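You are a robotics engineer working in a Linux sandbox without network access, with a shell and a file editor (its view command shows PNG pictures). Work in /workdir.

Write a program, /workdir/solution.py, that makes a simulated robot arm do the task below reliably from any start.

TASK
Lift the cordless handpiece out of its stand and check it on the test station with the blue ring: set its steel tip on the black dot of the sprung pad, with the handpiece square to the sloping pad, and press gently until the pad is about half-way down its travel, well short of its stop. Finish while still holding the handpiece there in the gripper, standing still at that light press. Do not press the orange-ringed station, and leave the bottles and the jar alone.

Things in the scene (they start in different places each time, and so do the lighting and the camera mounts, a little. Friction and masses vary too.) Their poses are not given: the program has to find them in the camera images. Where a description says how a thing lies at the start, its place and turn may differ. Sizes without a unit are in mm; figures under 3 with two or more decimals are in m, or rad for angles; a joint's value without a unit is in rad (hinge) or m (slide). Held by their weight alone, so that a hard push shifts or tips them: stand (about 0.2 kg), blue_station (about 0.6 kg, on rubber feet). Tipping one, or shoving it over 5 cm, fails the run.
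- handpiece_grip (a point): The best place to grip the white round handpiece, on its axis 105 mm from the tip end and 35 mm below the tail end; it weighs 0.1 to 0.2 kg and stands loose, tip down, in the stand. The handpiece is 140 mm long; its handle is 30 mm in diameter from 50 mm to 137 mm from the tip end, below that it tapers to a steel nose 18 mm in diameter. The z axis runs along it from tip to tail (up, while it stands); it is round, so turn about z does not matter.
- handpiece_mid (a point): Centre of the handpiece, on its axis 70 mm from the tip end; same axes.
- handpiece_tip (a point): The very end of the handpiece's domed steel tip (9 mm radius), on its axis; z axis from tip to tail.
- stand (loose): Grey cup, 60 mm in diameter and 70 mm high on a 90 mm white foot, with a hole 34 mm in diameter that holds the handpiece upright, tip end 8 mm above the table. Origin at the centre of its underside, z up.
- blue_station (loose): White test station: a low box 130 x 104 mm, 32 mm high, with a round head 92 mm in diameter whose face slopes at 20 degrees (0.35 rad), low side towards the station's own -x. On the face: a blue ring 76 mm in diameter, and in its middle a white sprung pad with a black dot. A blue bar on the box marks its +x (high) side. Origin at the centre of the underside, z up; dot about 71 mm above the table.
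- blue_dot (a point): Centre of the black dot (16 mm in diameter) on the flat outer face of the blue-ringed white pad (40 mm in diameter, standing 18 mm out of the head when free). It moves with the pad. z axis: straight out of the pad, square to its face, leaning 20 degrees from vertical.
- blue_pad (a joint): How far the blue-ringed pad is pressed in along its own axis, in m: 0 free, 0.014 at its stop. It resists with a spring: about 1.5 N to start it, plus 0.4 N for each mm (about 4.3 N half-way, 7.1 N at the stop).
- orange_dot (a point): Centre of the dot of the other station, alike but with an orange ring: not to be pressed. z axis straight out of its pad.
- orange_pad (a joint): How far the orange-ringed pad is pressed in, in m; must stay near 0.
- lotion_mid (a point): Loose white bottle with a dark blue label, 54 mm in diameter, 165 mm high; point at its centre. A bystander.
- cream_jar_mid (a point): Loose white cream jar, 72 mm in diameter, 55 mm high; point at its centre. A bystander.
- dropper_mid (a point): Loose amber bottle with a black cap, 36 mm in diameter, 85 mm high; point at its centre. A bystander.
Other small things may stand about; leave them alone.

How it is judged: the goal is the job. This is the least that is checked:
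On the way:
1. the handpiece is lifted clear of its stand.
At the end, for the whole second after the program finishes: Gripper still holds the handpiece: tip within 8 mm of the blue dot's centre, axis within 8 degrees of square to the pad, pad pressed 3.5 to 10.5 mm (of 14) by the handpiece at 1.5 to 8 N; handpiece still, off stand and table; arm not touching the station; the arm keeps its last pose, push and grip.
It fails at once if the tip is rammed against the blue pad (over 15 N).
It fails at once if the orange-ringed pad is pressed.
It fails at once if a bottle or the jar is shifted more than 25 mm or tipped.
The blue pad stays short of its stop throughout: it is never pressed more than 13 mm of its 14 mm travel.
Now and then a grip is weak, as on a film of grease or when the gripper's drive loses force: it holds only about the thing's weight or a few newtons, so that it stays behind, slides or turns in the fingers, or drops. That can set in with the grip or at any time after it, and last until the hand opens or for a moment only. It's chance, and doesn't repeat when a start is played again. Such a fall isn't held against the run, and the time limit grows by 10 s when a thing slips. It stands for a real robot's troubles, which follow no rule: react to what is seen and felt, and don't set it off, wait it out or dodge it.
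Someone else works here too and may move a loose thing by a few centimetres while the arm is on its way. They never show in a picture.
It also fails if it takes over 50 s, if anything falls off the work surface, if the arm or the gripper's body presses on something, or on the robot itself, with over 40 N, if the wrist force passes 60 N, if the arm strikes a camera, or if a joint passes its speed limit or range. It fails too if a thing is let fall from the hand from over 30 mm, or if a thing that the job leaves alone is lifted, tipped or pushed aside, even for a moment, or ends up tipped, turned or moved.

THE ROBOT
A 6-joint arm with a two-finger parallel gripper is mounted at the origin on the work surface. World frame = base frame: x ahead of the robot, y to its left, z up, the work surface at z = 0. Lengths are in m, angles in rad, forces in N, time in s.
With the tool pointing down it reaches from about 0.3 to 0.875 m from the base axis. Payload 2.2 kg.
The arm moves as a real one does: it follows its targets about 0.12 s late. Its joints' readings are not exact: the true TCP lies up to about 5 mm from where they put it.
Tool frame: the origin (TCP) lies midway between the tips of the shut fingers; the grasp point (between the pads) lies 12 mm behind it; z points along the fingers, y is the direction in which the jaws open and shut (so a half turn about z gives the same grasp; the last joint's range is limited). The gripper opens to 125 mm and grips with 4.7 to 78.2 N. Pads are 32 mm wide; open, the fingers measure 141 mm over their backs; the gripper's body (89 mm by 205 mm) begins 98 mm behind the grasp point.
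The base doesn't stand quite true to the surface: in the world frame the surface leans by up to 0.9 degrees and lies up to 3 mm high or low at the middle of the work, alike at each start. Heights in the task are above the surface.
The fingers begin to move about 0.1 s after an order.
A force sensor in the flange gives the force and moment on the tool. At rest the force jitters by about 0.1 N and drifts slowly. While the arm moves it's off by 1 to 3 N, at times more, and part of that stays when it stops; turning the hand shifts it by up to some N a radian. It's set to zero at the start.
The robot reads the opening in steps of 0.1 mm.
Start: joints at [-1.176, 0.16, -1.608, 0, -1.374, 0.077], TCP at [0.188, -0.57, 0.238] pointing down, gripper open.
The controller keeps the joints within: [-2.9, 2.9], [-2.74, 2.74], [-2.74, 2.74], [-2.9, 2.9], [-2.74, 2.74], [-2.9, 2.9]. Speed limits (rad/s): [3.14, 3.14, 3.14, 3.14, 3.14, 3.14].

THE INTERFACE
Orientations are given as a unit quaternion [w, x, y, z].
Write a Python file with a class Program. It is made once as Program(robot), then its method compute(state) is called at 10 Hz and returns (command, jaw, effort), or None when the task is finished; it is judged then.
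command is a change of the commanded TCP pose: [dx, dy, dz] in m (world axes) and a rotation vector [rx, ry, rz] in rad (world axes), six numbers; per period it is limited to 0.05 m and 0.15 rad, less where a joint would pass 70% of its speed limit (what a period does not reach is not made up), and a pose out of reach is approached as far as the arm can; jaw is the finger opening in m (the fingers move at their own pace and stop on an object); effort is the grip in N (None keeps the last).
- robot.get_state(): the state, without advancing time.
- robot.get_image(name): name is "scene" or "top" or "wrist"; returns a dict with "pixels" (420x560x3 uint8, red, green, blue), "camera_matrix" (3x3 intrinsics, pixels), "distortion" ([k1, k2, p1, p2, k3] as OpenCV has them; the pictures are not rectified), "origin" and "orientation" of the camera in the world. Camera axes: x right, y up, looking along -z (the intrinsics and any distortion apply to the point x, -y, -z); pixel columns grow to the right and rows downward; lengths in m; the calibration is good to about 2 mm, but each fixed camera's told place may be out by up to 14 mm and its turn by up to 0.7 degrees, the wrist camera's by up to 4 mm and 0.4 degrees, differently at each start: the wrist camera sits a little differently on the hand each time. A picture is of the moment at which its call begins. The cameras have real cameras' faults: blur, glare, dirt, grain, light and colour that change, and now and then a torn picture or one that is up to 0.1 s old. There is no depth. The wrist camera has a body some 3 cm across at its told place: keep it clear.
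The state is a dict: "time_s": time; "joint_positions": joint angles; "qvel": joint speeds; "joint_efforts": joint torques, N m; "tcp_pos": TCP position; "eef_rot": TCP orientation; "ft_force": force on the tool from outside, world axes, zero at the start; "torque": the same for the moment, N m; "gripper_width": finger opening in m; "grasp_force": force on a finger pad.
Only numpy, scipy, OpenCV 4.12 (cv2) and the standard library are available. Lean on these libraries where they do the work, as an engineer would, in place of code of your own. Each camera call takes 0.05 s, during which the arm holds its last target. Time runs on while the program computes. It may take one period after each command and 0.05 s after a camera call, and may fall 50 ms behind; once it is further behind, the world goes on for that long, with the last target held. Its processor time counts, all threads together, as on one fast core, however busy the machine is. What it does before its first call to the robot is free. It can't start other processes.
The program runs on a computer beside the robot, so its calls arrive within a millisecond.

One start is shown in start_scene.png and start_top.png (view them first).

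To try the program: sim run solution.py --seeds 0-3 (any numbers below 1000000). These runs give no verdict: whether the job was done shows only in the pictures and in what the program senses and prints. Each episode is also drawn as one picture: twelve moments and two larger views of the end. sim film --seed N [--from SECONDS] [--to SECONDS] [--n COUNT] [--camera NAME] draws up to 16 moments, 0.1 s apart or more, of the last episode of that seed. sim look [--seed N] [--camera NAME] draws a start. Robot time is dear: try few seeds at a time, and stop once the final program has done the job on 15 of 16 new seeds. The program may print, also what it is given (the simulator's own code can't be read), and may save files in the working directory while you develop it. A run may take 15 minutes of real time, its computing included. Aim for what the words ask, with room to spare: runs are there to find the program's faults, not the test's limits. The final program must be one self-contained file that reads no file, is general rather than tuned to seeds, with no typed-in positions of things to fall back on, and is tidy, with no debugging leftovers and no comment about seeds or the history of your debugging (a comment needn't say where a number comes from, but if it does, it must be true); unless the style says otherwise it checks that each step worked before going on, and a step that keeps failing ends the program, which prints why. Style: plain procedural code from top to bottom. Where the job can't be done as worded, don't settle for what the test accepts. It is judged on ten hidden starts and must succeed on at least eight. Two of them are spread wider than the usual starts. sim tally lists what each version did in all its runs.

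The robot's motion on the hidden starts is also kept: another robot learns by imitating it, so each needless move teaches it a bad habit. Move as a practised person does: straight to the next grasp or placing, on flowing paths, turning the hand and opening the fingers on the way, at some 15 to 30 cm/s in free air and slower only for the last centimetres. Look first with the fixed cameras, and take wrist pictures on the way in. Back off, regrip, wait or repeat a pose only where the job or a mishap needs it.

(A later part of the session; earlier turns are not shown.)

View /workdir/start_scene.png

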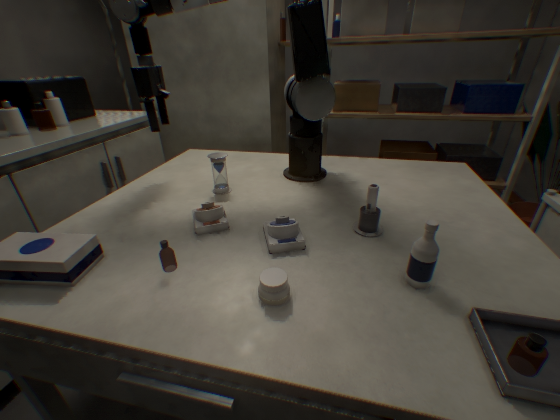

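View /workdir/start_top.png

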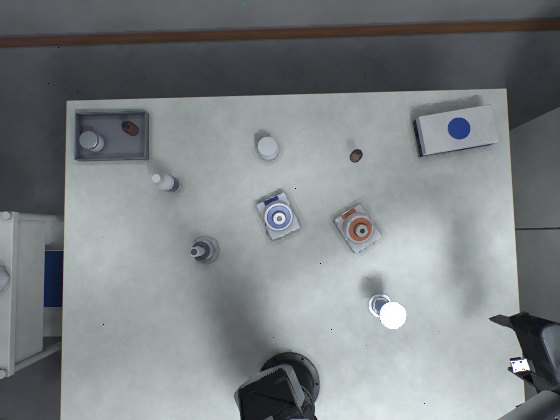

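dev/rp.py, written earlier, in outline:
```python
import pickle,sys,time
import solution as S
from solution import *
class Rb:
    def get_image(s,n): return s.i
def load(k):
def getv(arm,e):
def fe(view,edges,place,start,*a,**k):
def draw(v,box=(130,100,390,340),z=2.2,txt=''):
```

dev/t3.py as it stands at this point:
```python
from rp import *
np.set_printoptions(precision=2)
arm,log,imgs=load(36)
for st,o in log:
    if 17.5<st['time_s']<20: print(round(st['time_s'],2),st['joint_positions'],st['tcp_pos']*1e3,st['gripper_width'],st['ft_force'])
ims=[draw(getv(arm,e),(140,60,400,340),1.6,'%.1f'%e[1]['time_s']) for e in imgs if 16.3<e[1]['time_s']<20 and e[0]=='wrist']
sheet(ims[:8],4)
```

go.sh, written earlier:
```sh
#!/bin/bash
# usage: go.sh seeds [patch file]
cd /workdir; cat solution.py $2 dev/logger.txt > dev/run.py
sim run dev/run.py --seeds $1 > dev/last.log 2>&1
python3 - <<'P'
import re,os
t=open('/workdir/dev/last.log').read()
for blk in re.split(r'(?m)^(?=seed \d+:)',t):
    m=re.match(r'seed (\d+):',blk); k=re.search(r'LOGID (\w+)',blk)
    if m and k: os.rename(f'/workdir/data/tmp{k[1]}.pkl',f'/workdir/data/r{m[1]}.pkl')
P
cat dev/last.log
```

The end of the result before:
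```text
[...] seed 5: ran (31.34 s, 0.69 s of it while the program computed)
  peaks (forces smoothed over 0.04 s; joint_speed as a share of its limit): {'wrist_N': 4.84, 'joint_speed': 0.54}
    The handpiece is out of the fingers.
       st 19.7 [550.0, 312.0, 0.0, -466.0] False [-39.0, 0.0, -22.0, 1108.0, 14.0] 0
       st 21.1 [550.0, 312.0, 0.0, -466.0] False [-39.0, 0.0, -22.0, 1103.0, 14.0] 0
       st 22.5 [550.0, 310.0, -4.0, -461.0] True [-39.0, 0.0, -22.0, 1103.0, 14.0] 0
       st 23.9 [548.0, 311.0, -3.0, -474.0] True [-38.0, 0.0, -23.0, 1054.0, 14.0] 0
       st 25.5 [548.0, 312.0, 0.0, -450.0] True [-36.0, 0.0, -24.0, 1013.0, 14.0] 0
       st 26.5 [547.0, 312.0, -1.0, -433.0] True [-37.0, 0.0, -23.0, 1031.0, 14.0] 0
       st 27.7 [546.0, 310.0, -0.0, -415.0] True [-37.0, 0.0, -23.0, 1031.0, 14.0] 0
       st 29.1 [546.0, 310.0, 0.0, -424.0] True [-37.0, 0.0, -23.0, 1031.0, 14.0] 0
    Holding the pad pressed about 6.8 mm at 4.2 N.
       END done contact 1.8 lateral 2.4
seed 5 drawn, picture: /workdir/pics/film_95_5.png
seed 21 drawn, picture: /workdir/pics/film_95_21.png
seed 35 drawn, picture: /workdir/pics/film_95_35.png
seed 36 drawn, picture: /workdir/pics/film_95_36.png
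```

```bash
cd /workdir; F="grep -v -e printed -e LOGID -e ^[0-9]"; cat dev/dbg.txt dev/p_weak.txt > dev/p.txt; dev/go.sh 32,37 dev/p.txt | $F; dev/go.sh 38-41 dev/dbg.txt | $F; cat > dev/t3.py <<'E'
from rp import *
im=np.full((900,1500,3),255,np.uint8)
for r,k in enumerate((38,39,40)):
    log,_=pickle.load(open(f'data/r{k}.pkl','rb'))
    t=np.array([s['time_s'] for s,o in log]);p=np.array([s['tcp_pos'] for s,o in log]);w=np.array([s['gripper_width'] for s,o in log])
    v=np.linalg.norm(np.diff(p,axis=0),axis=1)/np.diff(t); y0=300*r+290
    for lv in (0,.15,.3): cv2.line(im,(0,int(y0-lv*800)),(1500,int(y0-lv*800)),(200,200,200))
    for s in range(12): cv2.line(im,(s*130,y0),(s*130,y0-8),(0,0,0))
    for tt,vv,c in ((t[1:],v,(0,0,255)),(t,p[:,2],(255,0,0)),(t,w,(0,150,0))): cv2.polylines(im,[np.c_[tt*130,y0-vv*800].astype(np.int32)],False,c,2)
cv2.imwrite('pics/m.png',im)
E
python3 dev/t3.py
```

View /workdir/pics/m.png

```text
seed 32: ran (24.3 s, 0.4 s of it while the program computed)
  peaks (forces smoothed over 0.04 s; joint_speed as a share of its limit): {'wrist_N': 5.24, 'joint_speed': 0.28}
       END weak contact -2.8 lateral 0.6
    The grip gives under the press; gripping anew in the stand.
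    The handpiece slipped in the fingers; squeezing harder.
    Holding the pad pressed about 6.5 mm at 3.8 N.
       END done contact -0.8 lateral 0.3
seed 37: ran (20.81 s, 0.21 s of it while the program computed)
  peaks (forces smoothed over 0.04 s; joint_speed as a share of its limit): {'wrist_N': 3.71, 'joint_speed': 0.36}
       END weak contact -0.2 lateral 3.1
    The grip gives under the press; gripping anew in the stand.
    Holding the pad pressed about 6.8 mm at 4.1 N.
       END done contact -0.8 lateral 0.9
seed 32 drawn, picture: /workdir/pics/film_97_32.png
seed 37 drawn, picture: /workdir/pics/film_97_37.png
seed 38: ran (11.53 s, 0.23 s of it while the program computed)
  peaks (forces smoothed over 0.04 s; joint_speed as a share of its limit): {'wrist_N': 6.02, 'joint_speed': 0.35}; upsets: ['blue_station was moved 34 mm at 6.6 s']
    Holding the pad pressed about 7.1 mm at 4.4 N.
       END done contact 1.2 lateral 0.3
seed 39: ran (10.07 s, 0.23 s of it while the program computed)
  peaks (forces smoothed over 0.04 s; joint_speed as a share of its limit): {'wrist_N': 4.84, 'joint_speed': 0.34}
    Holding the pad pressed about 6.9 mm at 4.3 N.
       END done contact 2.0 lateral 0.5
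seed 40: ran (10.26 s, 0.26 s of it while the program computed)
  peaks (forces smoothed over 0.04 s; joint_speed as a share of its limit): {'wrist_N': 5.17, 'joint_speed': 0.37}
    Holding the pad pressed about 6.1 mm at 3.5 N.
       END done contact 2.0 lateral 0.3
seed 41: ran (10.45 s, 0.25 s of it while the program computed)
  peaks (forces smoothed over 0.04 s; joint_speed as a share of its limit): {'wrist_N': 4.07, 'joint_speed': 0.27}; upsets: ['blue_station was moved 15 mm at 5.7 s']
    Holding the pad pressed about 6.7 mm at 4.1 N.
       END done contact 0.2 lateral 0.8
seed 38 drawn, picture: /workdir/pics/film_101_38.png
seed 39 drawn, picture: /workdir/pics/film_101_39.png
seed 40 drawn, picture: /workdir/pics/film_101_40.png
seed 41 drawn, picture: /workdir/pics/film_101_41.png
```

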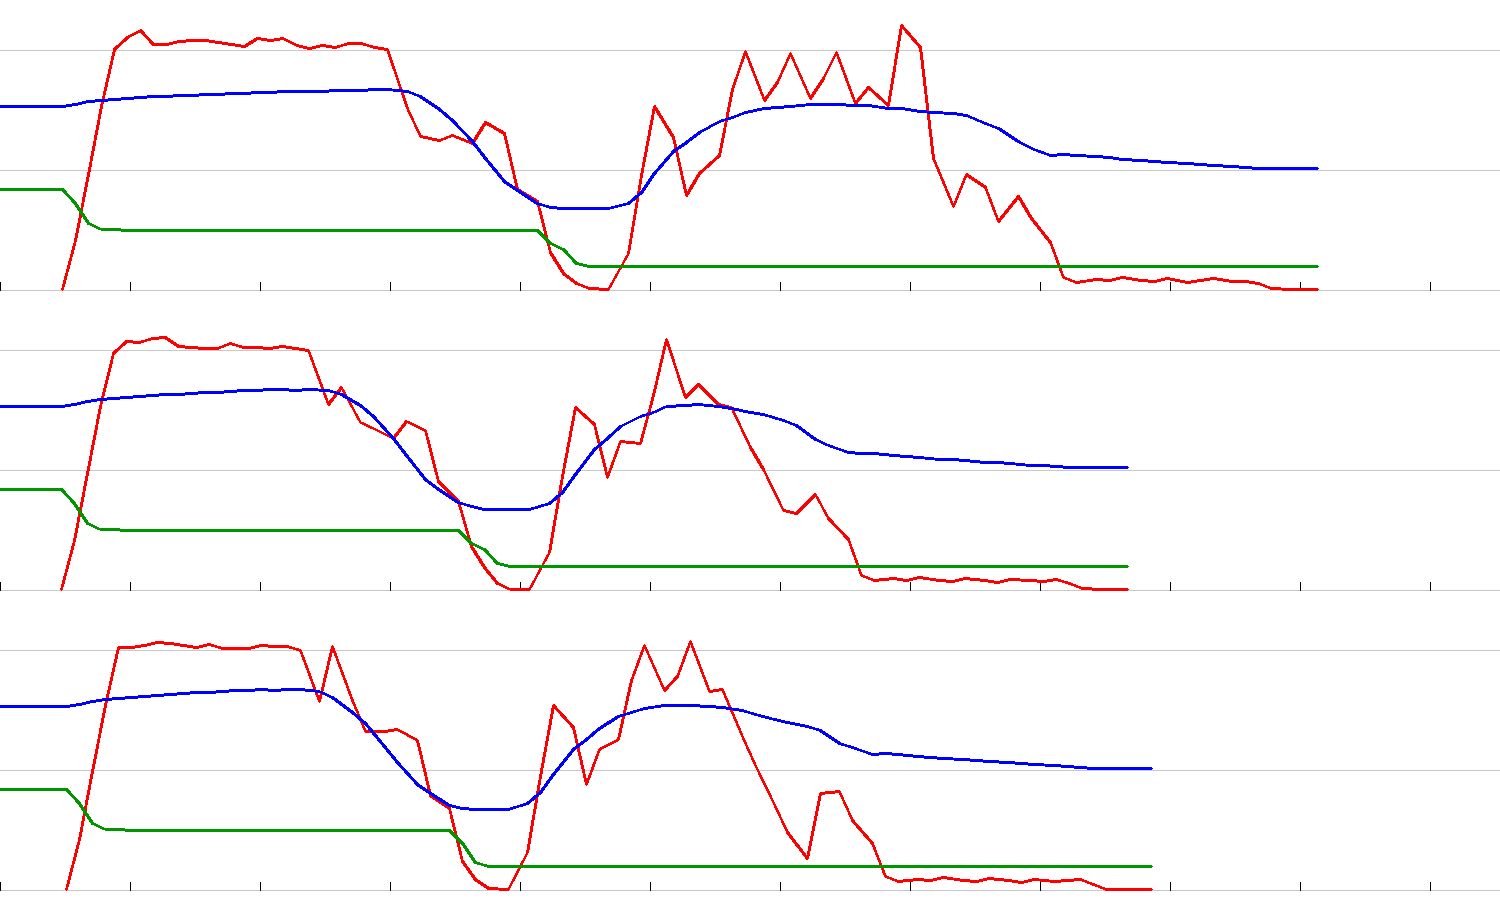

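```bash
cd /workdir && wc -l solution.py && sed -n 1,560p solution.py
```

```bash
cd /workdir && sed -n 560,1100p solution.py
```

```text
1112 solution.py
"""Lift the handpiece out of its stand and hold it, lightly pressed, on the blue test pad.

The fixed cameras give rough places by matching painted models of the things. The wrist camera
refines them on the way in by fitting their edges. The press is measured from the point of
contact, which the pad's spring law gives. Steps that move are generators that yield one command
a period; `job`, at the end, runs them in order.
"""
from types import SimpleNamespace

import cv2
import numpy as np
from scipy.interpolate import BSpline
from scipy.optimize import least_squares
from scipy.spatial.transform import Rotation

PERIOD = 0.1
START_TCP = np.array([0.188, -0.57, 0.238])
CRUISE, GENTLE, CREEP = 0.30, 0.05, 0.014           # m/s
ACCELERATION, BRAKING, CORNERING = 0.8, 0.55, 1.0   # m/s^2
TURN_RATE = 1.0                                     # rad/s
HAND_LENGTH = 0.393                                 # from the wrist's centre to the TCP
JAW_OPEN, JAW_NARROW = 0.075, 0.05
GRIP, HARD_GRIP = 30.0, 75.0

LENGTH = 0.140                                      # of the handpiece
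SEAT = 0.008                                        # its tip's height while it is in the stand
GRIP_TCP = 0.093                                    # from its tip to the TCP in the usual grasp
TAIL_DISC = 0.0093                                  # radius of the grey disc on its tail
CUP_TOP = 0.070
DOT_HEIGHT, SLOPE = 0.071, 0.35
PRELOAD, SPRING, HALF_TRAVEL = 1.5, 400.0, 0.007
HALF_FORCE = PRELOAD + SPRING * HALF_TRAVEL

UP, ZERO = np.array([0.0, 0.0, 1.0]), np.zeros(3)
ALL_TURNS, SMALL_TURNS = np.arange(-np.pi, np.pi, np.pi / 16), np.array([0, -0.2, 0.2])


class Failure(Exception):
    """A step that cannot be made to work; it ends the program."""


# ---------------------------------------------------------------- geometry

def from_vector(vector):
    return Rotation.from_rotvec(vector).as_matrix()


def to_vector(matrix):
    return Rotation.from_matrix(matrix).as_rotvec()


def from_quaternion(quaternion):
    return Rotation.from_quat(quaternion, scalar_first=True).as_matrix()


def turn(axis, angle):
    return from_vector(np.eye(3)["xyz".index(axis)] * angle)


def pointing_down(yaw):
    return turn("z", yaw) * [1, -1, -1]


def heading(vector):
    return np.arctan2(vector[1], vector[0])


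def wrap(angle, period=2 * np.pi):
    return (angle + period / 2) % period - period / 2


def limited(vectors, most):
    return vectors * min(1.0, most / (np.linalg.norm(vectors, axis=-1).max() + 1e-12))


def arc_lengths(points):
    return np.r_[0, np.cumsum(np.linalg.norm(np.diff(points, axis=0), axis=1))]


def disc(radius, z):
    angle = np.linspace(0, 2 * np.pi, 32, endpoint=False)
    return np.c_[radius * np.cos(angle), radius * np.sin(angle), np.full(32, z)]


def lathe(*profile):
    """Points on a round solid, from its (radius, z) profile."""
    return np.vstack([disc(radius, z) for radius, z in profile])


def cylinder(radius, bottom, top):
    return lathe((radius, bottom), (radius, top))


def on_face(points):
    """From the frame of the sloping pad to the station's, whose origin is taken under the dot."""
    return points @ turn("y", -SLOPE).T + DOT_HEIGHT * UP


def lay_down(points):
    """From the handpiece's frame to one under its middle as it lies with its tip towards +x."""
    return (points - LENGTH / 2 * UP) @ turn("y", -np.pi / 2).T + 0.015 * UP


def on_table(pose, points):
    """Points of a thing that rests at pose (x, y, z, yaw)."""
    return points @ turn("z", pose[3]).T + pose[:3]


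def place_lying(pose, points):
    return on_table(pose, lay_down(points))


def place_stand(pose, points):
    """Points of the stand at pose[:3], with the handpiece's tail leaning aside by pose[3:]."""
    lean = np.maximum(points[..., 2:] - CUP_TOP, 0) / (SEAT + LENGTH - CUP_TOP)
    return points + pose[:3] + lean * np.append(pose[3:], 0)


def held_turn(pose):
    """How the held handpiece points off the fingers: swung between the pads, and askew."""
    return turn("y", pose[3]) @ turn("x", pose[4])


def place_held(pose, points):
    """Points of the handpiece in the tool frame, with its tail at pose[:3]."""
    return (points - LENGTH * UP) * [-1, 1, -1] @ held_turn(pose).T + pose[:3]


def pad_pose(station):
    """The free dot's centre and the pad's outward normal."""
    normal = turn("z", station.pose[3]) @ turn("y", -SLOPE) @ UP
    return station.pose[:3] + DOT_HEIGHT * UP, normal


NOSE = lathe((0.003, 0.0005), (0.0064, 0.0026), (0.0083, 0.0056), (0.009, 0.009), (0.009, 0.029))
HANDLE = lathe((0.011, 0.029), (0.015, 0.050), (0.015, 0.137), (0.012, LENGTH))
BAND = cylinder(0.015, 0.053, 0.057)
RING = on_face(disc(0.0378, -0.0175))
BAR = np.array([[0.058, -0.025, 0.0325], [0.072, -0.025, 0.0325],
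                [0.072, 0.025, 0.0325], [0.058, 0.025, 0.0325]])
BOX = np.array([[x, y, z] for x in (-0.056, 0.074) for y in (-0.052, 0.052) for z in (0, 0.032)])

# A shape is a list of (convex solid, shade against the table), painted in order.
CUP_SHAPE = [(disc(0.047, 0), 0.9), (disc(0.045, 0.007), 1.1),
             (cylinder(0.03, 0.007, CUP_TOP), 0.65), (disc(0.03, CUP_TOP), 0.5),
             (disc(0.017, CUP_TOP), 0.28)]
STAND_SHAPE = CUP_SHAPE + [(cylinder(0.015, CUP_TOP, 0.145), 0.8), (disc(0.015, 0.146), 1.27),
                           (disc(0.01, SEAT + LENGTH), 0.58)]
LYING_SHAPE = [(lay_down(lathe((0.015, 0), (0.022, 0.04), (0.022, 0.143))) * [1, 1, 0], 0.7),
               (lay_down(NOSE), 0.6), (lay_down(HANDLE), 0.9),
               (lay_down(cylinder(0.01, 0.031, 0.137)) + 0.005 * UP, 1.2),
               (lay_down(BAND[BAND[:, 0] > 0]), 0.6)]
LOTION_SHAPE = [(cylinder(0.027, 0, 0.02), 0.9), (cylinder(0.027, 0.02, 0.08), 0.35),
                (lathe((0.027, 0.08), (0.027, 0.105), (0.012, 0.13)), 0.9),
                (cylinder(0.013, 0.13, 0.165), 1.0)]
# These two are painted in blueness rather than in grey.
RING_SHAPE = [(on_face(disc(0.046, -0.018)), 1.0), (RING, 2.0),
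              (on_face(cylinder(0.02, -0.018, 0)), 1.0)]
STATION_SHAPE = [(BAR, 2.0)] + RING_SHAPE


# ---------------------------------------------------------------- pictures

def take_view(arm, camera):
    """A picture with its camera, whose `axes` are right, down and ahead."""
    image = arm.robot.get_image(camera)
    return SimpleNamespace(
        pixels=image["pixels"], blockers=[],
        grey=cv2.cvtColor(image["pixels"].astype(np.float32), cv2.COLOR_RGB2GRAY),
        matrix=np.asarray(image["camera_matrix"], float),
        distortion=np.asarray(image["distortion"], float),
        origin=np.asarray(image["origin"]),
        axes=from_quaternion(image["orientation"]) * [1, -1, -1])


def project(view, points):
    local = (np.reshape(points, (-1, 3)) - view.origin) @ view.axes
    flat = local[:, :2] / np.maximum(local[:, 2:], 0.01)
    square = np.minimum((flat ** 2).sum(1, keepdims=True), 2.0)
    flat = flat * (1 + view.distortion[0] * square + view.distortion[1] * square ** 2)
    return flat * np.diag(view.matrix)[:2] + view.matrix[:2, 2]


def back_project(view, pixel, height):
    flat = cv2.undistortPoints(np.array([[pixel]], float), view.matrix, view.distortion)
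    ray = view.axes @ np.append(flat, 1)
    return view.origin + ray * (height - view.origin[2]) / ray[2]


def outline(view, solid):
    return cv2.convexHull(project(view, solid).astype(np.float32))


def in_sight(view, points, solids=()):
    """Which points lie in the picture, clear of the hand and of the given solids."""
    pixels = project(view, points)
    clear = ((pixels > 6) & (pixels < np.array(view.grey.shape[::-1]) - 6)).all(1)
    for hull in view.blockers + [outline(view, solid) for solid in solids]:
        clear &= [cv2.pointPolygonTest(hull, tuple(pixel), True) < -2.5 for pixel in pixels]
    return clear


def seen_from_hand(arm, view):
    """The same wrist picture with its camera placed in the tool frame."""
    return SimpleNamespace(**{**vars(view), "origin": arm.eye_origin, "axes": arm.eye_axes})


def wrist_view(arm):
    """A wrist picture from the camera's true place, with the parts that the gripper hides."""
    view = take_view(arm, "wrist")
    view.origin = view.origin + view.axes @ arm.eye_axes.T @ arm.eye_error
    gap = arm.state["gripper_width"] / 2
    finger = np.array([[x, gap + y, z] for x in (-0.017, 0.017)
                       for y, z in ((0, 0), (0.009, 0), (0, -0.11), (0.025, -0.11))])
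    body = np.array([[x, y, -0.11] for x in (0.014, -0.03) for y in (-0.1, 0.1)])
    hand = seen_from_hand(arm, view)
    view.blockers = [outline(hand, solid) for solid in (finger, finger * [1, -1, 1], body)]
    return view


# A feature is a filtered picture together with the filter to put a painted shape through.

def band_pass(image, blur=4.0):
    return cv2.GaussianBlur(image, (0, 0), 0.6) - cv2.GaussianBlur(image, (0, 0), blur)


def wide_band_pass(image):
    return band_pass(image, 10.0)


def edge_directions(image):
    """Which way the edges run, whatever their strength and whichever side is the brighter."""
    x, y = (cv2.Sobel(cv2.GaussianBlur(image, (0, 0), 0.9), -1, dx, 1 - dx) for dx in (1, 0))
    energy = x * x + y * y + 0.04
    return cv2.GaussianBlur(cv2.merge([(x * x - y * y) / energy, 2 * x * y / energy,
                                       0.5 - 0.02 / energy]), (0, 0), 0.7)


def contrast(view):
    """Local contrast, which exposure and soft shadows leave alone."""
    return band_pass(np.log(view.grey + 10)), band_pass


def contours(view):
    """Edge directions, which also survive a sheen that turns grey as bright as white."""
    return edge_directions(np.log(view.grey + 10)), edge_directions


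def blueness(view):
    """Local blueness, compressed so that paint paled by glare still counts."""
    red, _, blue = cv2.split(cv2.GaussianBlur(view.pixels.astype(np.float32), (0, 0), 0.7))
    tint = np.log((blue + 10) / (red + 10))
    return wide_band_pass(np.arcsinh((tint - np.median(tint[::4, ::4])) / 0.04)), wide_band_pass


def paint(view, shape, place):
    """The shape's log shades as the camera would see them, and the patch's corner pixel."""
    solids = [project(view, solid + place) for solid, _ in shape]
    corner = np.floor(np.vstack(solids).min(0)).astype(int) - 3
    size = np.ceil(np.vstack(solids).max(0)).astype(int) + 4 - corner
    patch = np.zeros(size[::-1] * 4, np.float32)
    for pixels, (_, shade) in zip(solids, shape):
        hull = cv2.convexHull(np.rint(((pixels - corner) * 4 + 1.5) * 16).astype(np.int32))
        cv2.fillConvexPoly(patch, hull, np.log(shade), cv2.LINE_8, 4)
    patch = cv2.resize(patch, tuple(size), interpolation=cv2.INTER_AREA)
    return cv2.GaussianBlur(patch, (0, 0), 0.5), corner


def best_of(hits):
    return max(hits, key=lambda hit: hit[0])


def match(view, feature, shape, place, reach):
    """Slide a shape over the table within `reach` of `place`; returns (score, best place)."""
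    image, filtered = feature
    middle = place + np.mean([solid.mean(0) for solid, _ in shape], 0)
    centre = project(view, middle)[0]
    if (centre < 0).any() or (centre > view.grey.shape[::-1]).any():
        return 0.0, place
    slack = np.abs(project(view, middle + disc(reach, 0)) - centre).max(0).astype(int) + 1
    patch, corner = paint(view, shape, place)
    size = np.array(patch.shape[::-1])
    window = cv2.getRectSubPix(image, tuple(size + 2 * slack), tuple(corner + (size - 1) / 2))
    scores = cv2.matchTemplate(window, filtered(patch), cv2.TM_CCOEFF_NORMED)
    _, score, _, best = cv2.minMaxLoc(scores)
    return score, place + back_project(view, centre + best - slack, middle[2]) - middle


def match_turned(view, feature, shape, pose, reach, turns):
    """As `match`, also trying the given changes of yaw; returns (score, best pose)."""
    hits = []
    for yaw in pose[3] + turns:
        turned = [(solid @ turn("z", yaw).T, shade) for solid, shade in shape]
        score, place = match(view, feature, turned, pose[:3], reach)
        hits.append((score, np.append(place, wrap(yaw))))
    return best_of(hits)


def search_table(view, feature, shape, cell, count):
    """The best few distinct places for a shape within the arm's reach."""
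    cells = [np.array([x, y, 0.0]) for x in np.arange(0.25, 0.9, cell)
             for y in np.arange(-0.55, 0.6, cell) if 0.28 < np.hypot(x, y) < 0.88]
    hits = [match(view, feature, shape, place, 0.55 * cell) for place in cells]
    places = []
    for _, place in sorted(hits, key=lambda hit: -hit[0]):
        if len(places) < count and all(np.linalg.norm(place - other) > 0.05 for other in places):
            places.append(place)
    return places


def edges_of(corners, sign, count):
    """Samples (point, nearby next point, sign) round a loop that runs anticlockwise as seen.

    The sign is 1 where it is brighter outside the loop, -1 inside, 0 where either may be.
    """
    loop = np.vstack([corners, corners[:1]])
    along = arc_lengths(loop)
    at = (np.arange(count) + 0.5) / count * along[-1]
    points = [np.interp(at + shift, along, axis) for shift in (0, 1e-4) for axis in loop.T]
    return np.column_stack(points + [np.full(count, sign)])


def edge_pixels(view, edges, placing):
    """Where the edge samples fall in the picture, and their outward normals there."""
    pixels = project(view, placing(edges[:, :3]))
    tangent = project(view, placing(edges[:, 3:6])) - pixels
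    return pixels, tangent[:, ::-1] * [-1, 1] / (np.linalg.norm(tangent, axis=1)[:, None] + 1e-12)


def find_edges(view, pixels, normals, signs, reach):
    """The steepest step within `reach` pixels across each sample, and whether there is one."""
    offsets = np.arange(-reach - 1, reach + 1.1, 0.5)
    probes = (pixels[:, None] + normals[:, None] * offsets[:, None]).astype(np.float32)
    along = (normals[:, None, ::-1] * [1, -1]).astype(np.float32)
    profile = np.mean([cv2.remap(view.grey, probes + side * along, None, cv2.INTER_LINEAR,
                                 borderMode=cv2.BORDER_REPLICATE) for side in (-1, 0, 1)], 0)
    slope = (profile[:, 4:] - profile[:, :-4]) / (profile.mean(1, keepdims=True) + 15)
    slope = np.where(signs == 0, np.abs(slope), slope * signs)
    peak = slope.argmax(1)
    inner = np.clip(peak, 1, slope.shape[1] - 2)
    before, at, after = (slope[np.arange(len(slope)), inner + side] for side in (-1, 0, 1))
    summit = inner + (before - after) / np.minimum(2 * (before + after - 2 * at), -1e-9)
    return pixels + normals * (summit / 2 - reach)[:, None], (peak == inner) & (at > 0.05)


def fit_edges(view, edges, place, start, spread, reaches):
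    """Adjust the pose in `place(pose, points)` until the edges lie on the picture's.

    Returns the pose and, for each edge sample, whether the picture bears it out.
    """
    def misfit(pose):
        across = ((project(view, place(pose, edges[:, :3])) - seen) * normals).sum(1)
        return np.where(found, across, 0)

    def cost(pose):
        return np.r_[np.arcsinh(misfit(pose) / 0.4) / 2, (pose - start) / spread]

    pose = start
    for reach in reaches:
        pixels, normals = edge_pixels(view, edges, lambda points: place(pose, points))
        seen, found = find_edges(view, pixels, normals, edges[:, 6:], reach)
        pose = least_squares(cost, pose, x_scale=spread, method="lm", max_nfev=60, xtol=1e-5).x
    return pose, found & (np.abs(misfit(pose)) < 1.0)


# ---------------------------------------------------------------- finding things

def calibrate_eye(arm):
    """Find the wrist camera's place on the hand from where it sees the open pads."""
    tool, gap = from_quaternion(arm.state["eef_rot"]), arm.state["gripper_width"] / 2
    pad = np.array([[-0.016, gap, -0.04], [-0.016, gap, -0.002], [0.016, gap, -0.002]])
    edges = edges_of(np.vstack([pad, pad[::-1] * [1, -1, 1]]), -1, 200)
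    edges = edges[(np.abs(edges[:, 1]) > gap - 1e-6) & (edges[:, 0] < 0.009)]
    for _ in range(6):
        view = take_view(arm, "wrist")
        arm.eye_origin = (view.origin - arm.state["tcp_pos"]) @ tool
        arm.eye_axes = tool.T @ view.axes
        error, borne = fit_edges(seen_from_hand(arm, view), edges, lambda by, points: points - by,
                                 ZERO, np.full(3, 0.003), (11, 4, 2))
        if borne.mean() > 0.6:
            arm.eye_origin, arm.eye_error = arm.eye_origin + error, error
            return
    raise Failure("the wrist camera does not show the fingers")


def find_upright(top, scene, shape):
    """Place of a round, upright thing that both fixed cameras show, or None."""
    aside, hits = contrast(scene), []
    for feature in (contrast, contours):
        above = feature(top)
        for place in search_table(top, above, shape, 0.08, 8):
            score, place = match(top, above, shape, place, 0.01)
            hits.append((score + match(scene, aside, shape, place, 0.06)[0], place))
        score, place = best_of(hits)
        if score > 1.05:
            break
    return place if score > 0.85 else None


def fit_station(view, pose, solids=()):
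    """Refine a station's pose on its ring, dot and bar; None if they are not there."""
    ring, dot, bar = (edges[in_sight(view, on_table(pose, edges[:, :3]), solids)] for edges in (
        edges_of(RING, 1, 60), edges_of(on_face(disc(0.008, 0)), 1, 16), edges_of(BAR, 1, 32)))
    if len(ring) < 24:
        return None
    if len(bar):
        head = on_table(pose, on_face(cylinder(0.046, -0.04, -0.018)))
        bar = bar[in_sight(view, on_table(pose, bar[:, :3]), [head])]
    red = SimpleNamespace(**{**vars(view), "grey": view.pixels[..., 0].astype(np.float32)})
    pose, borne = fit_edges(red, np.vstack([ring, dot, bar]), on_table, pose,
                            np.array([0.01, 0.01, 0.003, 0.08]), (4, 2))
    return pose if borne.mean() > 0.65 else None


def find_station(top, tint=1):
    """Pose of the blue station (or, with tint -1, the orange one) in the top picture, or None."""
    image, filtered = blueness(top)
    colour = tint * image, filtered
    score, pose = best_of(
        match_turned(top, colour, STATION_SHAPE, np.append(place, 0), 0.03, ALL_TURNS)
        for place in search_table(top, colour, RING_SHAPE, 0.15, 3))
    if score < 0.5:
        return None
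    fitted = fit_station(top, pose)
    return pose if fitted is None else fitted


def find_lying(top, first_top, known):
    """Pose of the lying handpiece, from what is new in the top picture outside `known` solids."""
    new = contrast(top)[0] - contrast(first_top)[0]
    for solid in known:
        cv2.fillConvexPoly(new, outline(top, solid).astype(np.int32), 0)
    within = np.zeros_like(new)
    workspace = disc(0.88, 0).clip([0.15, -0.55, 0], 0.88)
    cv2.fillConvexPoly(within, outline(top, workspace).astype(np.int32), 1)
    energy = cv2.GaussianBlur(new ** 2, (0, 0), 8) * within
    hits = []
    for _ in range(8):
        pixel = cv2.minMaxLoc(energy)[3]
        cv2.circle(energy, pixel, 22, 0, -1)
        pose = np.append(back_project(top, pixel, 0.0), 0)
        for reach, turns in ((0.06, ALL_TURNS), (0.01, SMALL_TURNS / 3)):
            score, pose = match_turned(top, (new, band_pass), LYING_SHAPE, pose, reach, turns)
        hits.append((score, pose))
    score, pose = best_of(hits)
    return pose if score > 0.5 else None


def tracked(pose):
    """A thing's pose, and when the wrist camera last confirmed it."""
    return SimpleNamespace(pose=pose, seen_at=None)


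def fresh(arm, thing, age):
    return thing.seen_at is not None and arm.state["time_s"] - thing.seen_at < age


def update(arm, thing, pose):
    """Average small changes of a tracked pose; take a large one as a move."""
    if pose is None:
        return
    if thing.seen_at is None or np.linalg.norm(pose[:3] - thing.pose[:3]) > 0.006:
        thing.pose = pose
    else:
        thing.pose = thing.pose + 0.6 * (pose - thing.pose)
    thing.seen_at = arm.state["time_s"]


def track_station(arm, view, station, solids):
    if in_sight(view, on_table(station.pose, RING), solids).mean() < 0.4:
        return
    pose = fit_station(view, station.pose, solids) if station.seen_at else None
    if pose is None:
        turns = ALL_TURNS if arm.waited > 4 else SMALL_TURNS
        score, pose = match_turned(view, blueness(view), STATION_SHAPE, station.pose, 0.07, turns)
        pose = fit_station(view, pose, solids) if score > 0.35 else None
    update(arm, station, pose)


def fit_stand(view, pose, in_hand):
    """Refine the stand's pose on its rim and the standing handpiece's tail; None if not there.

    While the handpiece is `in_hand` (a list of its solids), the hole stands in for the tail.
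    """
    rim = edges_of(disc(0.0294, CUP_TOP), 1, 48)
    solids = in_hand or [place_stand(pose, cylinder(0.015, CUP_TOP, SEAT + LENGTH))]
    rim = rim[in_sight(view, place_stand(pose, rim[:, :3]), solids)]
    inner = edges_of(disc(0.017, CUP_TOP) if in_hand else disc(TAIL_DISC, SEAT + LENGTH), 1, 32)
    inner = inner[in_sight(view, place_stand(pose, inner[:, :3]), in_hand)]
    if len(rim) < 16 or len(inner) < (8 if in_hand else 20):
        return None
    pose, borne = fit_edges(view, np.vstack([rim, inner]), place_stand, pose,
                            np.array([0.01, 0.01, 0.002, 0.002, 0.002]), (5, 3, 2))
    on_rim, on_inner = borne[:len(rim)].mean(), borne[len(rim):].mean()
    return pose if on_rim > 0.5 and (in_hand or on_inner > 0.6) else None


def track_stand(arm, view, stand, in_hand=()):
    if in_sight(view, place_stand(stand.pose, disc(0.03, CUP_TOP)), in_hand).mean() < 0.4:
        return
    pose = fit_stand(view, stand.pose, in_hand) if stand.seen_at else None
    if pose is None:
        feature, place = contours(view), stand.pose[:3]
        for reach in (0.07, 0.015):
            score, place = match(view, feature, CUP_SHAPE if in_hand else STAND_SHAPE, place, reach)
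        pose = fit_stand(view, np.r_[place, 0, 0], in_hand) if score > 0.35 else None
    update(arm, stand, pose)


def handpiece_edges(view, placing):
    """The handpiece's outline and the grey marks that face the camera, in its own frame."""
    body, tip = np.vstack([NOSE, HANDLE]), placing(ZERO)
    hull = cv2.convexHull(project(view, placing(body)).astype(np.float32), returnPoints=False)
    rim = edges_of(body[hull[:, 0]], 0, 400)
    along = arc_lengths(project(view, placing(rim[:, :3])))
    rim = rim[np.searchsorted(along, np.linspace(0, along[-1], 80, endpoint=False))]
    edges = [rim[in_sight(view, placing(rim[:, :3]))]]
    eye = (placing(np.eye(3)) - tip) @ (view.origin - tip)
    if eye[2] - LENGTH > np.hypot(*eye[:2]):
        edges.append(edges_of(disc(TAIL_DISC, LENGTH), 1, 40))
    else:
        for radius, z, sign in ((0.015, 0.057, -1), (0.015, 0.053, 1), (0.011, 0.029, -1)):
            ring = edges_of(disc(radius, z), sign, 36)
            edges.append(ring[ring[:, :2] @ eye[:2] > 0.5 * radius * np.hypot(*eye[:2])])
    return np.vstack(edges)


def fit_handpiece(view, place, starts, spread):
    """The best fit, from several starting poses, of the handpiece seen from its side; or None."""
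    hits = []
    for start in starts:
        edges = handpiece_edges(view, lambda points: place(start, points))
        pose, borne = fit_edges(view, edges, place, start, np.array(spread), (5, 3, 2))
        marks = edges[:, 6] != 0
        if marks.any() and (~marks).sum() > 30:
            hits.append((min(borne[marks].mean(), borne[~marks].mean()), pose))
    score, pose = best_of(hits + [(0.0, None)])
    return pose if score > 0.5 else None


def track_lying(arm, view, lying):
    starts = [lying.pose]
    if lying.seen_at is None:
        feature, starts = contours(view), []
        for flip in (0, np.pi):
            pose = lying.pose + [0, 0, 0, flip]
            for reach, turns in ((0.05, SMALL_TURNS), (0.01, SMALL_TURNS / 3)):
                _, pose = match_turned(view, feature, LYING_SHAPE, pose, reach, turns)
            starts.append(pose)
    update(arm, lying, fit_handpiece(view, place_lying, starts, (0.01, 0.01, 0.0006, 0.1)))


def track_held(arm, view, held, refine):
    """Notice when the handpiece slides or swings between the pads, and follow it.

    Every slide and swing near the pose it had is scored by the edges that it would explain.
    """
    hand = seen_from_hand(arm, view)
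    edges = handpiece_edges(hand, lambda points: place_held(held.pose, points))
    pivot, axis = -0.018 * UP, held_turn(held.pose) @ UP
```

```text
    pivot, axis = -0.018 * UP, held_turn(held.pose) @ UP
    tails = held.pose[:3] - pivot + np.arange(-0.024, 0.0361, 0.0015)[:, None] * axis
    rows = [np.c_[tails @ turn("y", swing).T + pivot,
                  np.tile(held.pose[3:] + [swing, 0], (len(tails), 1))]
            for swing in np.arange(-0.21, 0.211, 0.015)]
    poses = np.vstack(rows)

    def placing(points):
        return np.vstack([place_held(np.r_[ZERO, row[0, 3:]], points) + row[:, None, :3]
                          for row in rows])

    pixels, normals = (part.reshape(len(poses), -1, 2).astype(np.float32)
                       for part in edge_pixels(hand, edges, placing))
    image = cv2.GaussianBlur(np.log(view.grey + 15), (0, 0), 0.9)
    outer, inner = (cv2.remap(image, pixels + side * normals, None, cv2.INTER_LINEAR)
                    for side in (1, -1))
    slope, marks = np.tanh((outer - inner) / 0.12), edges[:, 6] != 0
    on_marks = (slope * edges[:, 6])[:, marks].mean(1)
    support = on_marks + np.abs(slope[:, ~marks]).mean(1)
    best = support.argmax()
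    if on_marks[best] < 0.35:
        return
    unmoved = (np.abs(poses - held.pose) < [0.002, 1, 0.002, 0.02, 1]).all(1)
    if support[best] > support[unmoved].max() + 0.25:
        held.pose, held.slips, held.sure = poses[best], held.slips + 1, False
    elif refine and not held.sure:
        held.pose = held.pose + 0.3 * (poses[best] - held.pose)


def held_tip(held):
    return place_held(held.pose, ZERO)


def held_solids(arm, view, held):
    """The held handpiece in the world, as it was at the moment of a wrist picture."""
    from_eye = (place_held(held.pose, np.vstack([HANDLE, NOSE])) - arm.eye_origin) @ arm.eye_axes
    return [from_eye @ view.axes.T + view.origin]


# ---------------------------------------------------------------- moving

def step(arm, position, rotation):
    """One control period towards a TCP pose."""
    command = np.r_[position - arm.position, to_vector(rotation @ arm.rotation.T)]
    arm.position, arm.rotation = position, rotation
    arm.state = yield command, arm.jaw, arm.effort


def hold(arm, periods):
    for _ in range(periods):
        yield from step(arm, arm.position, arm.rotation)


def settle(arm):
    """Come to rest, and take up the arm's real pose in case it could not follow its targets."""
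    yield from hold(arm, 3)
    if np.linalg.norm(arm.state["tcp_pos"] - arm.position) > 0.003:
        arm.position, arm.rotation = arm.state["tcp_pos"], from_quaternion(arm.state["eef_rot"])


def split_turn(rotation, place):
    """A hand orientation as a yaw, counted so as to keep the last joint in range, and a lean."""
    yaw = heading(place) + wrap(heading(rotation[:, 1]) + np.pi / 2 - heading(place))
    return yaw, turn("z", -yaw) @ rotation


def clear_of_base(point):
    return np.append(point[:2] * max(1.0, 0.37 / np.hypot(*point[:2])), point[2])


def rounded_path(corners):
    """A smooth curve inside the corners, with its arc lengths and the speeds its bends allow."""
    knots = np.r_[0, 0, np.linspace(0, 1, len(corners) - 1), 1, 1]
    spline, at = BSpline(knots, corners, 2), np.linspace(0, 1, 200)
    points, first, second = spline(at), spline(at, 1), spline(at, 2)
    radius = (np.linalg.norm(first, axis=1) ** 3
              / (np.linalg.norm(np.cross(first, second), axis=1) + 1e-15))
    return points, arc_lengths(points), np.clip(np.sqrt(CORNERING * radius), 0.08, CRUISE)


def glide(arm, route, watch=None, straight=(0.0, 0.0), end_speed=0.02, gentle=0.0):
    """Move along a rounded route that may change on the way; returns whether its end was reached.

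    `route()` gives the corners, the final orientation, the point of the tool that follows the
    path, and how far short of the end to stay for now. The hand turns between the `straight`
    first and last stretches, and goes slowly over the last `gentle` one. `watch(distance left)`
    is called each period and stops the move by returning False.
    """
    corners, final, point, _ = route()
    origin = arm.position + arm.rotation @ point
    first_yaw, first_lean = split_turn(arm.rotation, arm.position)
    corners, progress, speed, waited = np.array(corners), 0.0, 0.0, 0
    while waited < 12:
        new_corners, new_final, new_point, keep_off = route()
        change = np.array(new_corners) - corners
        corners = corners + limited(0.6 * change, 0.012)
        point = point + limited(0.6 * (new_point - point), 0.008)
        final = from_vector(limited(0.6 * to_vector(new_final @ final.T), 0.05)) @ final

        points, along, allowed = rounded_path(np.vstack([origin, corners]))
        done, length = np.interp(progress, np.arange(len(along)), along), along[-1]
        yaw, lean = split_turn(final, corners[-1])
        whole_turn = np.append(to_vector(lean @ first_lean.T), yaw - first_yaw)
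        turning = max(length - sum(straight), 0.3 * length)
        turn_from = min(straight[0], length - turning)
        turn_speed = TURN_RATE * turning / (1.5 * np.linalg.norm(whole_turn) + 1e-6)
        in_turn = (along >= turn_from) & (along < turn_from + turning)
        allowed[in_turn] = np.minimum(allowed[in_turn], turn_speed)
        allowed[along > length - gentle] = np.minimum(allowed[along > length - gentle], GENTLE)

        stop, ahead = max(length - keep_off, done), along >= done
        loss = BRAKING * PERIOD
        speed = min(speed + ACCELERATION * PERIOD,
                    np.sqrt(allowed[ahead] ** 2 + 2 * BRAKING * (along[ahead] - done)).min(),
                    np.sqrt(loss ** 2 + 2 * BRAKING * (stop - done)) - loss + end_speed)
        if np.abs(change).max() > 0.008 and length - done < 0.1:
            speed = min(speed, 0.08)
        done = min(done + speed * PERIOD, stop)
        waited = waited + 1 if done >= stop else 0
        arm.waited, progress = waited, np.interp(done, along, np.arange(len(along)))

        share = np.clip((done - turn_from) / turning, 0, 1)
        turned = whole_turn * share ** 2 * (3 - 2 * share)
        rotation = turn("z", first_yaw + turned[3]) @ from_vector(turned[:3]) @ first_lean
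        position = np.array([np.interp(done, along, axis) for axis in points.T])
        yield from step(arm, position - rotation @ point, rotation)
        if done >= length and np.abs(change).max() < 0.0015:
            return True
        if watch and not watch(length - done):
            return False
    return False


def move_over(arm, place, yaw, watch=None):
    """Rise clear of everything on the table, and come to rest over a place with the hand upright."""
    top = np.append(arm.position[:2], max(arm.position[2] + 0.02, 0.23))
    goal = np.append(place[:2], 0.23)
    route = ([(arm.position + top) / 2, top, clear_of_base((top + goal) / 2), goal],
             pointing_down(yaw), ZERO, 0.0)
    yield from glide(arm, lambda: route, watch, (0.6 * (top[2] - arm.position[2]), 0.0))
    yield from settle(arm)


def picture_due(arm, interval):
    """Paces the wrist pictures, since the arm's target stands still during each."""
    if arm.state["time_s"] - arm.pictured_at < interval - 0.01:
        return False
    arm.pictured_at = arm.state["time_s"]
    return True


def holding(arm):
    return 0.024 < arm.state["gripper_width"] < 0.034


def close_fingers(arm):
    """Returns whether they closed on something as thick as the handle."""
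    arm.jaw = 0.0
    for _ in range(10):
        yield from hold(arm, 1)
        if arm.state["grasp_force"] > GRIP / 2 or arm.state["gripper_width"] < 0.02:
            break
    return holding(arm)


def in_tool_frame(arm, points):
    return (points - arm.state["tcp_pos"]) @ from_quaternion(arm.state["eef_rot"])


def tip_position(arm, held):
    return arm.position + arm.rotation @ held_tip(held)


# ---------------------------------------------------------------- the steps of the job

def look_around(arm):
    """Find the stand, the blue station and the tall bottle with the fixed cameras."""
    for _ in range(6):
        top, scene = take_view(arm, "top"), take_view(arm, "scene")
        stand, station = find_upright(top, scene, STAND_SHAPE), find_station(top)
        if stand is not None and station is not None:
            return SimpleNamespace(stand=tracked(np.r_[stand, 0, 0]), station=tracked(station),
                                   lotion=find_upright(top, scene, LOTION_SHAPE), first_top=top)
    raise Failure("the cameras do not show the " + ("stand" if stand is None else "blue station"))


def hand_yaw(arm, station, place):
    """Jaws along the slope, so that a pad bears the tilted handpiece, as far as the wrist allows."""
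    now = split_turn(arm.rotation, arm.position)[0]
    yaw = now + wrap(station.pose[3] + np.pi / 2 - now, np.pi)
    for spot in (station.pose, place):
        yaw = np.clip(yaw, heading(spot) - 2.2, heading(spot) + 2.2)
    return yaw


def sideways_yaw(station):
    """With the handpiece held from the side, the hand leans across the arm, towards mid-table."""
    return heading(station.pose) - np.copysign(np.pi / 2, station.pose[1])


def grasp_in_stand(arm, table, untouched):
    """Reach for the standing handpiece and close on it; returns how it is held, or None."""
    stand, start = table.stand, arm.position
    rotation = pointing_down(hand_yaw(arm, table.station, stand.pose))
    over_it = np.linalg.norm(start[:2] - stand.pose[:2]) < 0.02

    def route():
        grasp = place_stand(stand.pose, (SEAT + GRIP_TCP + 0.02) * UP) - 0.02 * UP
        above = grasp + 0.15 * UP
        if over_it:
            corners = [np.append(grasp[:2], (start[2] + grasp[2]) / 2), grasp]
        else:
            way = clear_of_base(above - limited((above - start) * [0.5, 0.5, 0], 0.2))
            corners = [way, above, grasp + 0.02 * UP, grasp]
        return corners, rotation, ZERO, 0.0 if fresh(arm, stand, 1.0) else 0.08

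    def watch(left):
        if left < 0.2 and picture_due(arm, 0.25):
            track_stand(arm, wrist_view(arm), stand)
        if left < 0.01:
            arm.jaw = JAW_NARROW
        return True

    if not (yield from glide(arm, route, watch, (0.0, 0.1))) or not (yield from close_fingers(arm)):
        return None
    tail, mouth = in_tool_frame(arm, place_stand(stand.pose, np.outer([SEAT + LENGTH, CUP_TOP], UP)))
    swing = 0.0 if untouched else np.arctan2(mouth[0] - tail[0], mouth[2] - tail[2])
    held = SimpleNamespace(pose=np.array([tail[0], 0, tail[2], swing, 0]), slips=0, sure=untouched,
                           sideways=False)
    track_held(arm, wrist_view(arm), held, refine=False)
    return None if held.slips and untouched else held


def finger_room(lying, along, stand, stations):
    """Least gap from the fingers to the stand and the stations, gripping `along` from the tip."""
    spots = on_table(lying.pose, np.array([[LENGTH / 2 - along + x, y, 0]
                                           for x in (-0.03, -0.007, 0.016) for y in (-0.034, 0.034)]))
    gaps = [np.linalg.norm((spots - stand.pose[:3])[:, :2], axis=1) - 0.045]
    for pose in stations:
        local = (spots - pose[:3]) @ turn("z", pose[3])
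        gaps.append(np.maximum(BOX.min(0) - local, local - BOX.max(0))[:, :2].max(1))
    return np.min(gaps)


def anything_under(top, solid, known):
    """Whether the top picture shows a thing below the solid, other than the `known` ones."""
    under = np.zeros_like(top.grey)
    cv2.fillConvexPoly(under, outline(top, solid * [1, 1, 0]).astype(np.int32), 1)
    for other in known:
        hull = outline(top, other).astype(np.int32)
        cv2.fillConvexPoly(under, hull, 0)
        cv2.polylines(under, [hull], True, 0, 20)
    return (np.abs(cv2.dilate(under, np.ones((13, 13))) * contrast(top)[0]) > 0.15).sum() > 15


def plan_pickup(table, lying):
    """Where along the lying handpiece to grip it, and the hand's orientation, leaning tailwards."""
    stations = [pose for pose in (table.station.pose, find_station(table.first_top, tint=-1))
                if pose is not None]
    known = [on_table(pose, BOX) for pose in stations]
    known.append(table.stand.pose[:3] + cylinder(0.045, 0, SEAT + LENGTH))
    body = np.array([[x, y, z] for x in (-0.045, 0.045) for y in (-0.103, 0.103) for z in (-0.11, -0.2)])
    bearing = heading(lying.pose)
    yaw = bearing + np.clip(wrap(lying.pose[3] - bearing), -2.7, 2.7)
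    for tilt in (0.45, 0.3):
        rotation = pointing_down(yaw) @ turn("y", tilt)
        for along in (0.095, 0.085, 0.105, 0.075, 0.115):
            grasp = place_lying(lying.pose, along * UP)
            wrist = grasp - HAND_LENGTH * rotation[:, 2]
            if (np.hypot(*grasp[:2]) > 0.22 and 0.27 < np.hypot(*wrist[:2]) < 0.86
                    and finger_room(lying, along, table.stand, stations) > 0.002
                    and not anything_under(table.first_top, grasp + body @ rotation.T, known)):
                return along, rotation
    raise Failure("the handpiece lies where the hand cannot get at it")


def grasp_lying(arm, table, lying):
    """Take the handpiece from the table; returns how it is held, or None."""
    if not 0.24 < np.hypot(*lying.pose[:2]) < 0.85:
        raise Failure("the handpiece has rolled out of reach")
    bearing = heading(lying.pose)
    yield from move_over(arm, lying.pose[:3] - turn("z", bearing) @ [0.04, 0, 0], bearing)
    for _ in range(3):
        track_lying(arm, wrist_view(arm), lying)
    if lying.seen_at is None:
        return None
    along, rotation = plan_pickup(table, lying)
    start, forces, arm.jaw = arm.position, [], JAW_NARROW

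    def route():
        grasp = place_lying(lying.pose, along * UP) - 0.003 * UP
        above = np.append((grasp - 0.06 * rotation[:, 2])[:2], start[2] - 0.02)
        corners = [above, grasp - 0.07 * rotation[:, 2], grasp]
        return corners, rotation, ZERO, 0.0 if fresh(arm, lying, 2.0) else 0.08

    def watch(left):
        if left > 0.02 and picture_due(arm, 0.35):
            track_lying(arm, wrist_view(arm), lying)
        forces.append(arm.state["ft_force"][2])
        return left > 0.1 or forces[-1] - np.median(forces) < 6.0

    if not (yield from glide(arm, route, watch, (0.0, 0.17), 0.005, gentle=0.04)):
        yield from step(arm, arm.position + 0.004 * UP, arm.rotation)
    if arm.position[2] > lying.pose[2] + 0.02 or not (yield from close_fingers(arm)):
        return None
    arm.effort = HARD_GRIP
    yield from hold(arm, 2)
    grip, tip = in_tool_frame(arm, place_lying(lying.pose, np.outer([along, 0], UP))) * [1, 0, 1]
    swing = np.arctan2(*(tip - grip)[[0, 2]])
    starts = [np.r_[grip - (LENGTH - along) * held_turn([0, 0, 0, swing, skew]) @ UP, swing, skew]
              for skew in np.arange(-0.2, 0.21, 0.04)]
    pose = fit_handpiece(seen_from_hand(arm, wrist_view(arm)), place_held, starts,
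                         (0.002, 0.002, 0.001, 0.02, 0.05))
    return None if pose is None else SimpleNamespace(pose=pose, slips=0, sure=False, sideways=True)


def watch_pad(arm, station, held, refine=False):
    """One wrist picture of the handpiece and the station; squeezes harder after a slip."""
    view = wrist_view(arm)
    track_held(arm, view, held, refine)
    track_station(arm, view, station, held_solids(arm, view, held))
    if held.slips and arm.effort < HARD_GRIP:
        print("The handpiece slipped in the fingers; squeezing harder.")
        arm.effort = HARD_GRIP


def carry_height(table):
    """How far to lift the tip: over the low things, or over the tall bottle if that is in the way."""
    if table.lotion is not None:
        way = np.linspace(table.stand.pose[:2], table.station.pose[:2], 50)
        if np.linalg.norm(way - table.lotion[:2], axis=1).min() < 0.075:
            return 0.21
    return 0.125


def carry_to_pad(arm, station, held, lift, height):
    """Rise through the `lift` corners, then come down from `height` to just short of the pad."""
    yaw = sideways_yaw(station) if held.sideways else hand_yaw(arm, station, station.pose)
    rise = np.linalg.norm(lift[-1] - tip_position(arm, held))

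    def route():
        dot, normal = pad_pose(station)
        gap = 0.009 if held.sure else 0.015
        corners = lift + [dot + distance * normal for distance in (height, gap + 0.012, gap)]
        tilt = from_vector(np.cross(UP, normal) * SLOPE / np.sin(SLOPE))
        rotation = tilt @ pointing_down(yaw) @ held_turn(held.pose).T
        return corners, rotation, held_tip(held), 0.0 if fresh(arm, station, 1.0) else 0.04

    def watch(left):
        before = station.pose[:3]
        if picture_due(arm, 0.25 if left < 0.15 else 0.35):
            watch_pad(arm, station, held, refine=left > 0.03)
        moved_late = left < 0.015 and np.linalg.norm(station.pose[:3] - before) > 0.006
        return holding(arm) and not moved_late

    return (yield from glide(arm, route, watch, (0.6 * rise, 0.025), CREEP))


def contact_depth(depths, forces, doubt):
    """Fit the pad's spring law to the push so far; returns where it met the pad, and zero force."""
    contacts = np.arange(-0.02, 0.03, 0.0002)
    pressed = np.array(depths) - contacts[:, None]
    model = np.clip(pressed / 0.0006, 0, 1) * PRELOAD + np.maximum(pressed, 0) * SPRING
    zero = (forces - model).mean(1)
    misfit = (((forces - model - zero[:, None]) / 0.4) ** 2).sum(1)
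    best = np.argmin(misfit + (contacts / doubt) ** 2)
    return contacts[best], zero[best]


def on_dot(arm, station, held):
    """Whether the handpiece is held, square to the pad and in line with the dot."""
    dot, normal = pad_pose(station)
    to_dot, out = in_tool_frame(arm, dot), in_tool_frame(arm, arm.state["tcp_pos"] + normal)
    axis = -held_turn(held.pose) @ UP
    return (holding(arm) and np.linalg.norm(np.cross(held_tip(held) - to_dot, out)) < 0.004
            and axis @ out > np.cos(0.08))


def press(arm, station, held):
    """Press the pad half-way; returns "done", "astray" (off the dot) or "weak" (the grip gives)."""
    dot, normal = pad_pose(station)
    touch = dot - arm.rotation @ held_tip(held)
    depths, forces, slips, left = [], [], held.slips, HALF_TRAVEL
    while left > CREEP * PERIOD:
        depths.append((touch - arm.state["tcp_pos"]) @ normal)
        forces.append(arm.state["ft_force"] @ normal)
        contact, zero = contact_depth(depths, forces, 0.003 if held.sure else 0.006)
        if np.mean(forces[-2:]) - zero > HALF_FORCE + 1.0:
            break
        if picture_due(arm, 0.35):
            watch_pad(arm, station, held)
        if depths[-1] < contact + 0.001:
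            slips = held.slips
        if not on_dot(arm, station, held) or depths[-1] > 0.02:
            return "astray"
        # At rest under this load the arm stays some 0.7 mm short of its target.
        left = contact + HALF_TRAVEL + 0.0007 - (touch - arm.position) @ normal
        yield from step(arm, arm.position - normal * np.clip(left, 0, CREEP * PERIOD), arm.rotation)

    for _ in range(3):
        yield from hold(arm, 2)
        watch_pad(arm, station, held)
        readings = []
        for _ in range(3):
            yield from hold(arm, 1)
            readings.append(arm.state["ft_force"] @ normal - zero)
        if not on_dot(arm, station, held) or not fresh(arm, station, 1.5):
            return "astray"
        force = np.mean(readings)
        depth = (force - PRELOAD) / SPRING
        # The hand's travel is the better measure, unless the handpiece has slid since contact.
        if held.slips == slips and force > PRELOAD + 1.0:
            depth = 0.4 * depth + 0.6 * ((touch - arm.state["tcp_pos"]) @ normal - contact)
        if abs(depth - HALF_TRAVEL) < 0.0012 and np.ptp(readings) < 1.2:
            print(f"Holding the pad pressed about {depth * 1000:.1f} mm at {force:.1f} N.")
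            return "done"
        if depth < HALF_TRAVEL:
            arm.effort = HARD_GRIP
        push = np.clip(HALF_TRAVEL - depth, -0.003, 0.003)
        for _ in range(3):
            yield from step(arm, arm.position - normal * push / 3, arm.rotation)
    return "weak"


def check_on_pad(arm, table, held):
    """Carry the handpiece to the pad and press; returns "done", "weak" or "lost"."""
    station = table.station
    station.seen_at = None

    def watch(_):
        if picture_due(arm, 0.35):
            watch_pad(arm, station, held, refine=True)
        return holding(arm)

    if held.sideways:
        yaw = sideways_yaw(station)
        yield from move_over(arm, station.pose[:3] - pointing_down(yaw) @ held_tip(held), yaw, watch)
        lift, height = [tip_position(arm, held) - 0.01 * UP], 0.075
    else:
        tip, rise = tip_position(arm, held), carry_height(table)
        lift, height = [tip + 0.035 * UP, tip + rise * UP], rise - 0.05

    for _ in range(4):
        arrived = holding(arm) and (yield from carry_to_pad(arm, station, held, lift, height))
        outcome = (yield from press(arm, station, held)) if arrived else "astray"
        if not holding(arm):
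            return "lost"
        if outcome != "astray":
            return outcome
        print("The handpiece is not in line with the dot; lining up again.")
        if held.sideways or not fresh(arm, station, 1.0):
            yield from settle(arm)
        (dot, normal), tip = pad_pose(station), tip_position(arm, held)
        lift, height = [tip + max(0.03 - (tip - dot) @ normal, 0.02) * normal], 0.035
    raise Failure("the handpiece could not be lined up with the blue dot")


def put_back(arm, table, held):
    """Lower the handpiece into its stand again, so that it can be gripped anew."""
    stand, tip, normal = table.stand, tip_position(arm, held), pad_pose(table.station)[1]
    yaw, rise = hand_yaw(arm, table.station, stand.pose), carry_height(table)
    stand.seen_at, forces = None, []

    def route():
        lowest = max(SEAT + 0.002, CUP_TOP + 0.012 - held_tip(held)[2])
        corners = [tip + 0.02 * normal, tip + (rise - 0.05) * normal]
        corners += [stand.pose[:3] + z * UP for z in (rise + 0.015, 0.06, lowest)]
        rotation = pointing_down(yaw) @ held_turn(held.pose).T
        return corners, rotation, held_tip(held), 0.0 if fresh(arm, stand, 3.0) else 0.1

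    def watch(left):
        if left > 0.05 and picture_due(arm, 0.25):
            view = wrist_view(arm)
            track_held(arm, view, held, refine=left > 0.1)
            track_stand(arm, view, stand, held_solids(arm, view, held))
        forces.append(arm.state["ft_force"][2])
        return holding(arm) and (left > 0.09 or forces[-1] - np.median(forces) < 6.0)

    yield from glide(arm, route, watch, (0.02, 0.09), gentle=0.07)
    if holding(arm) and tip_position(arm, held)[2] > SEAT + 0.025:
        raise Failure("the handpiece would not go back into its stand")


def look_again(arm, table):
    """After a mishap: the lying handpiece, or None if it is in the stand, whose pose is renewed."""
    stand = table.stand
    stand.seen_at = None
    for _ in range(2):
        track_stand(arm, wrist_view(arm), stand)
        if stand.seen_at:
            return None
    yield from move_over(arm, START_TCP, heading(START_TCP))
    known = [stand.pose[:3] + cylinder(0.04, 0, SEAT + LENGTH), on_table(table.station.pose, BOX)]
    for _ in range(3):
        top = take_view(arm, "top")
        pose = find_lying(top, table.first_top, known)
        if pose is not None:
            return tracked(pose)
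    place = find_upright(top, take_view(arm, "scene"), STAND_SHAPE)
    if place is None:
        raise Failure("the handpiece is nowhere to be seen")
    stand.pose = np.r_[place, 0, 0]
    return None


def job(robot):
    state = robot.get_state()
    rotation = pointing_down(heading(from_quaternion(state["eef_rot"])[:, 0]))
    arm = SimpleNamespace(robot=robot, state=state, position=START_TCP, rotation=rotation,
                          jaw=JAW_OPEN, effort=GRIP, pictured_at=0.0, waited=0)
    calibrate_eye(arm)
    table = look_around(arm)
    lying = None
    for attempt in range(4):
        if attempt:
            arm.jaw, arm.effort = JAW_OPEN if lying is None else JAW_NARROW, GRIP
            yield from settle(arm)
            lying = yield from look_again(arm, table)
        if lying is None:
            held = yield from grasp_in_stand(arm, table, untouched=attempt == 0)
        else:
            held = yield from grasp_lying(arm, table, lying)
        if held is None:
            print("The grasp missed.")
            continue

        outcome = yield from check_on_pad(arm, table, held)
        if outcome == "done":
            return
        if outcome == "lost":
            print("The handpiece is out of the fingers.")
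        elif held.sideways:
            raise Failure("the grip from the side is too weak for the press")
        else:
            print("The grip gives under the press; gripping anew in the stand.")
            yield from put_back(arm, table, held)
    raise Failure("four grasps in a row missed or did not hold")


class Program:
    def __init__(self, robot):
```

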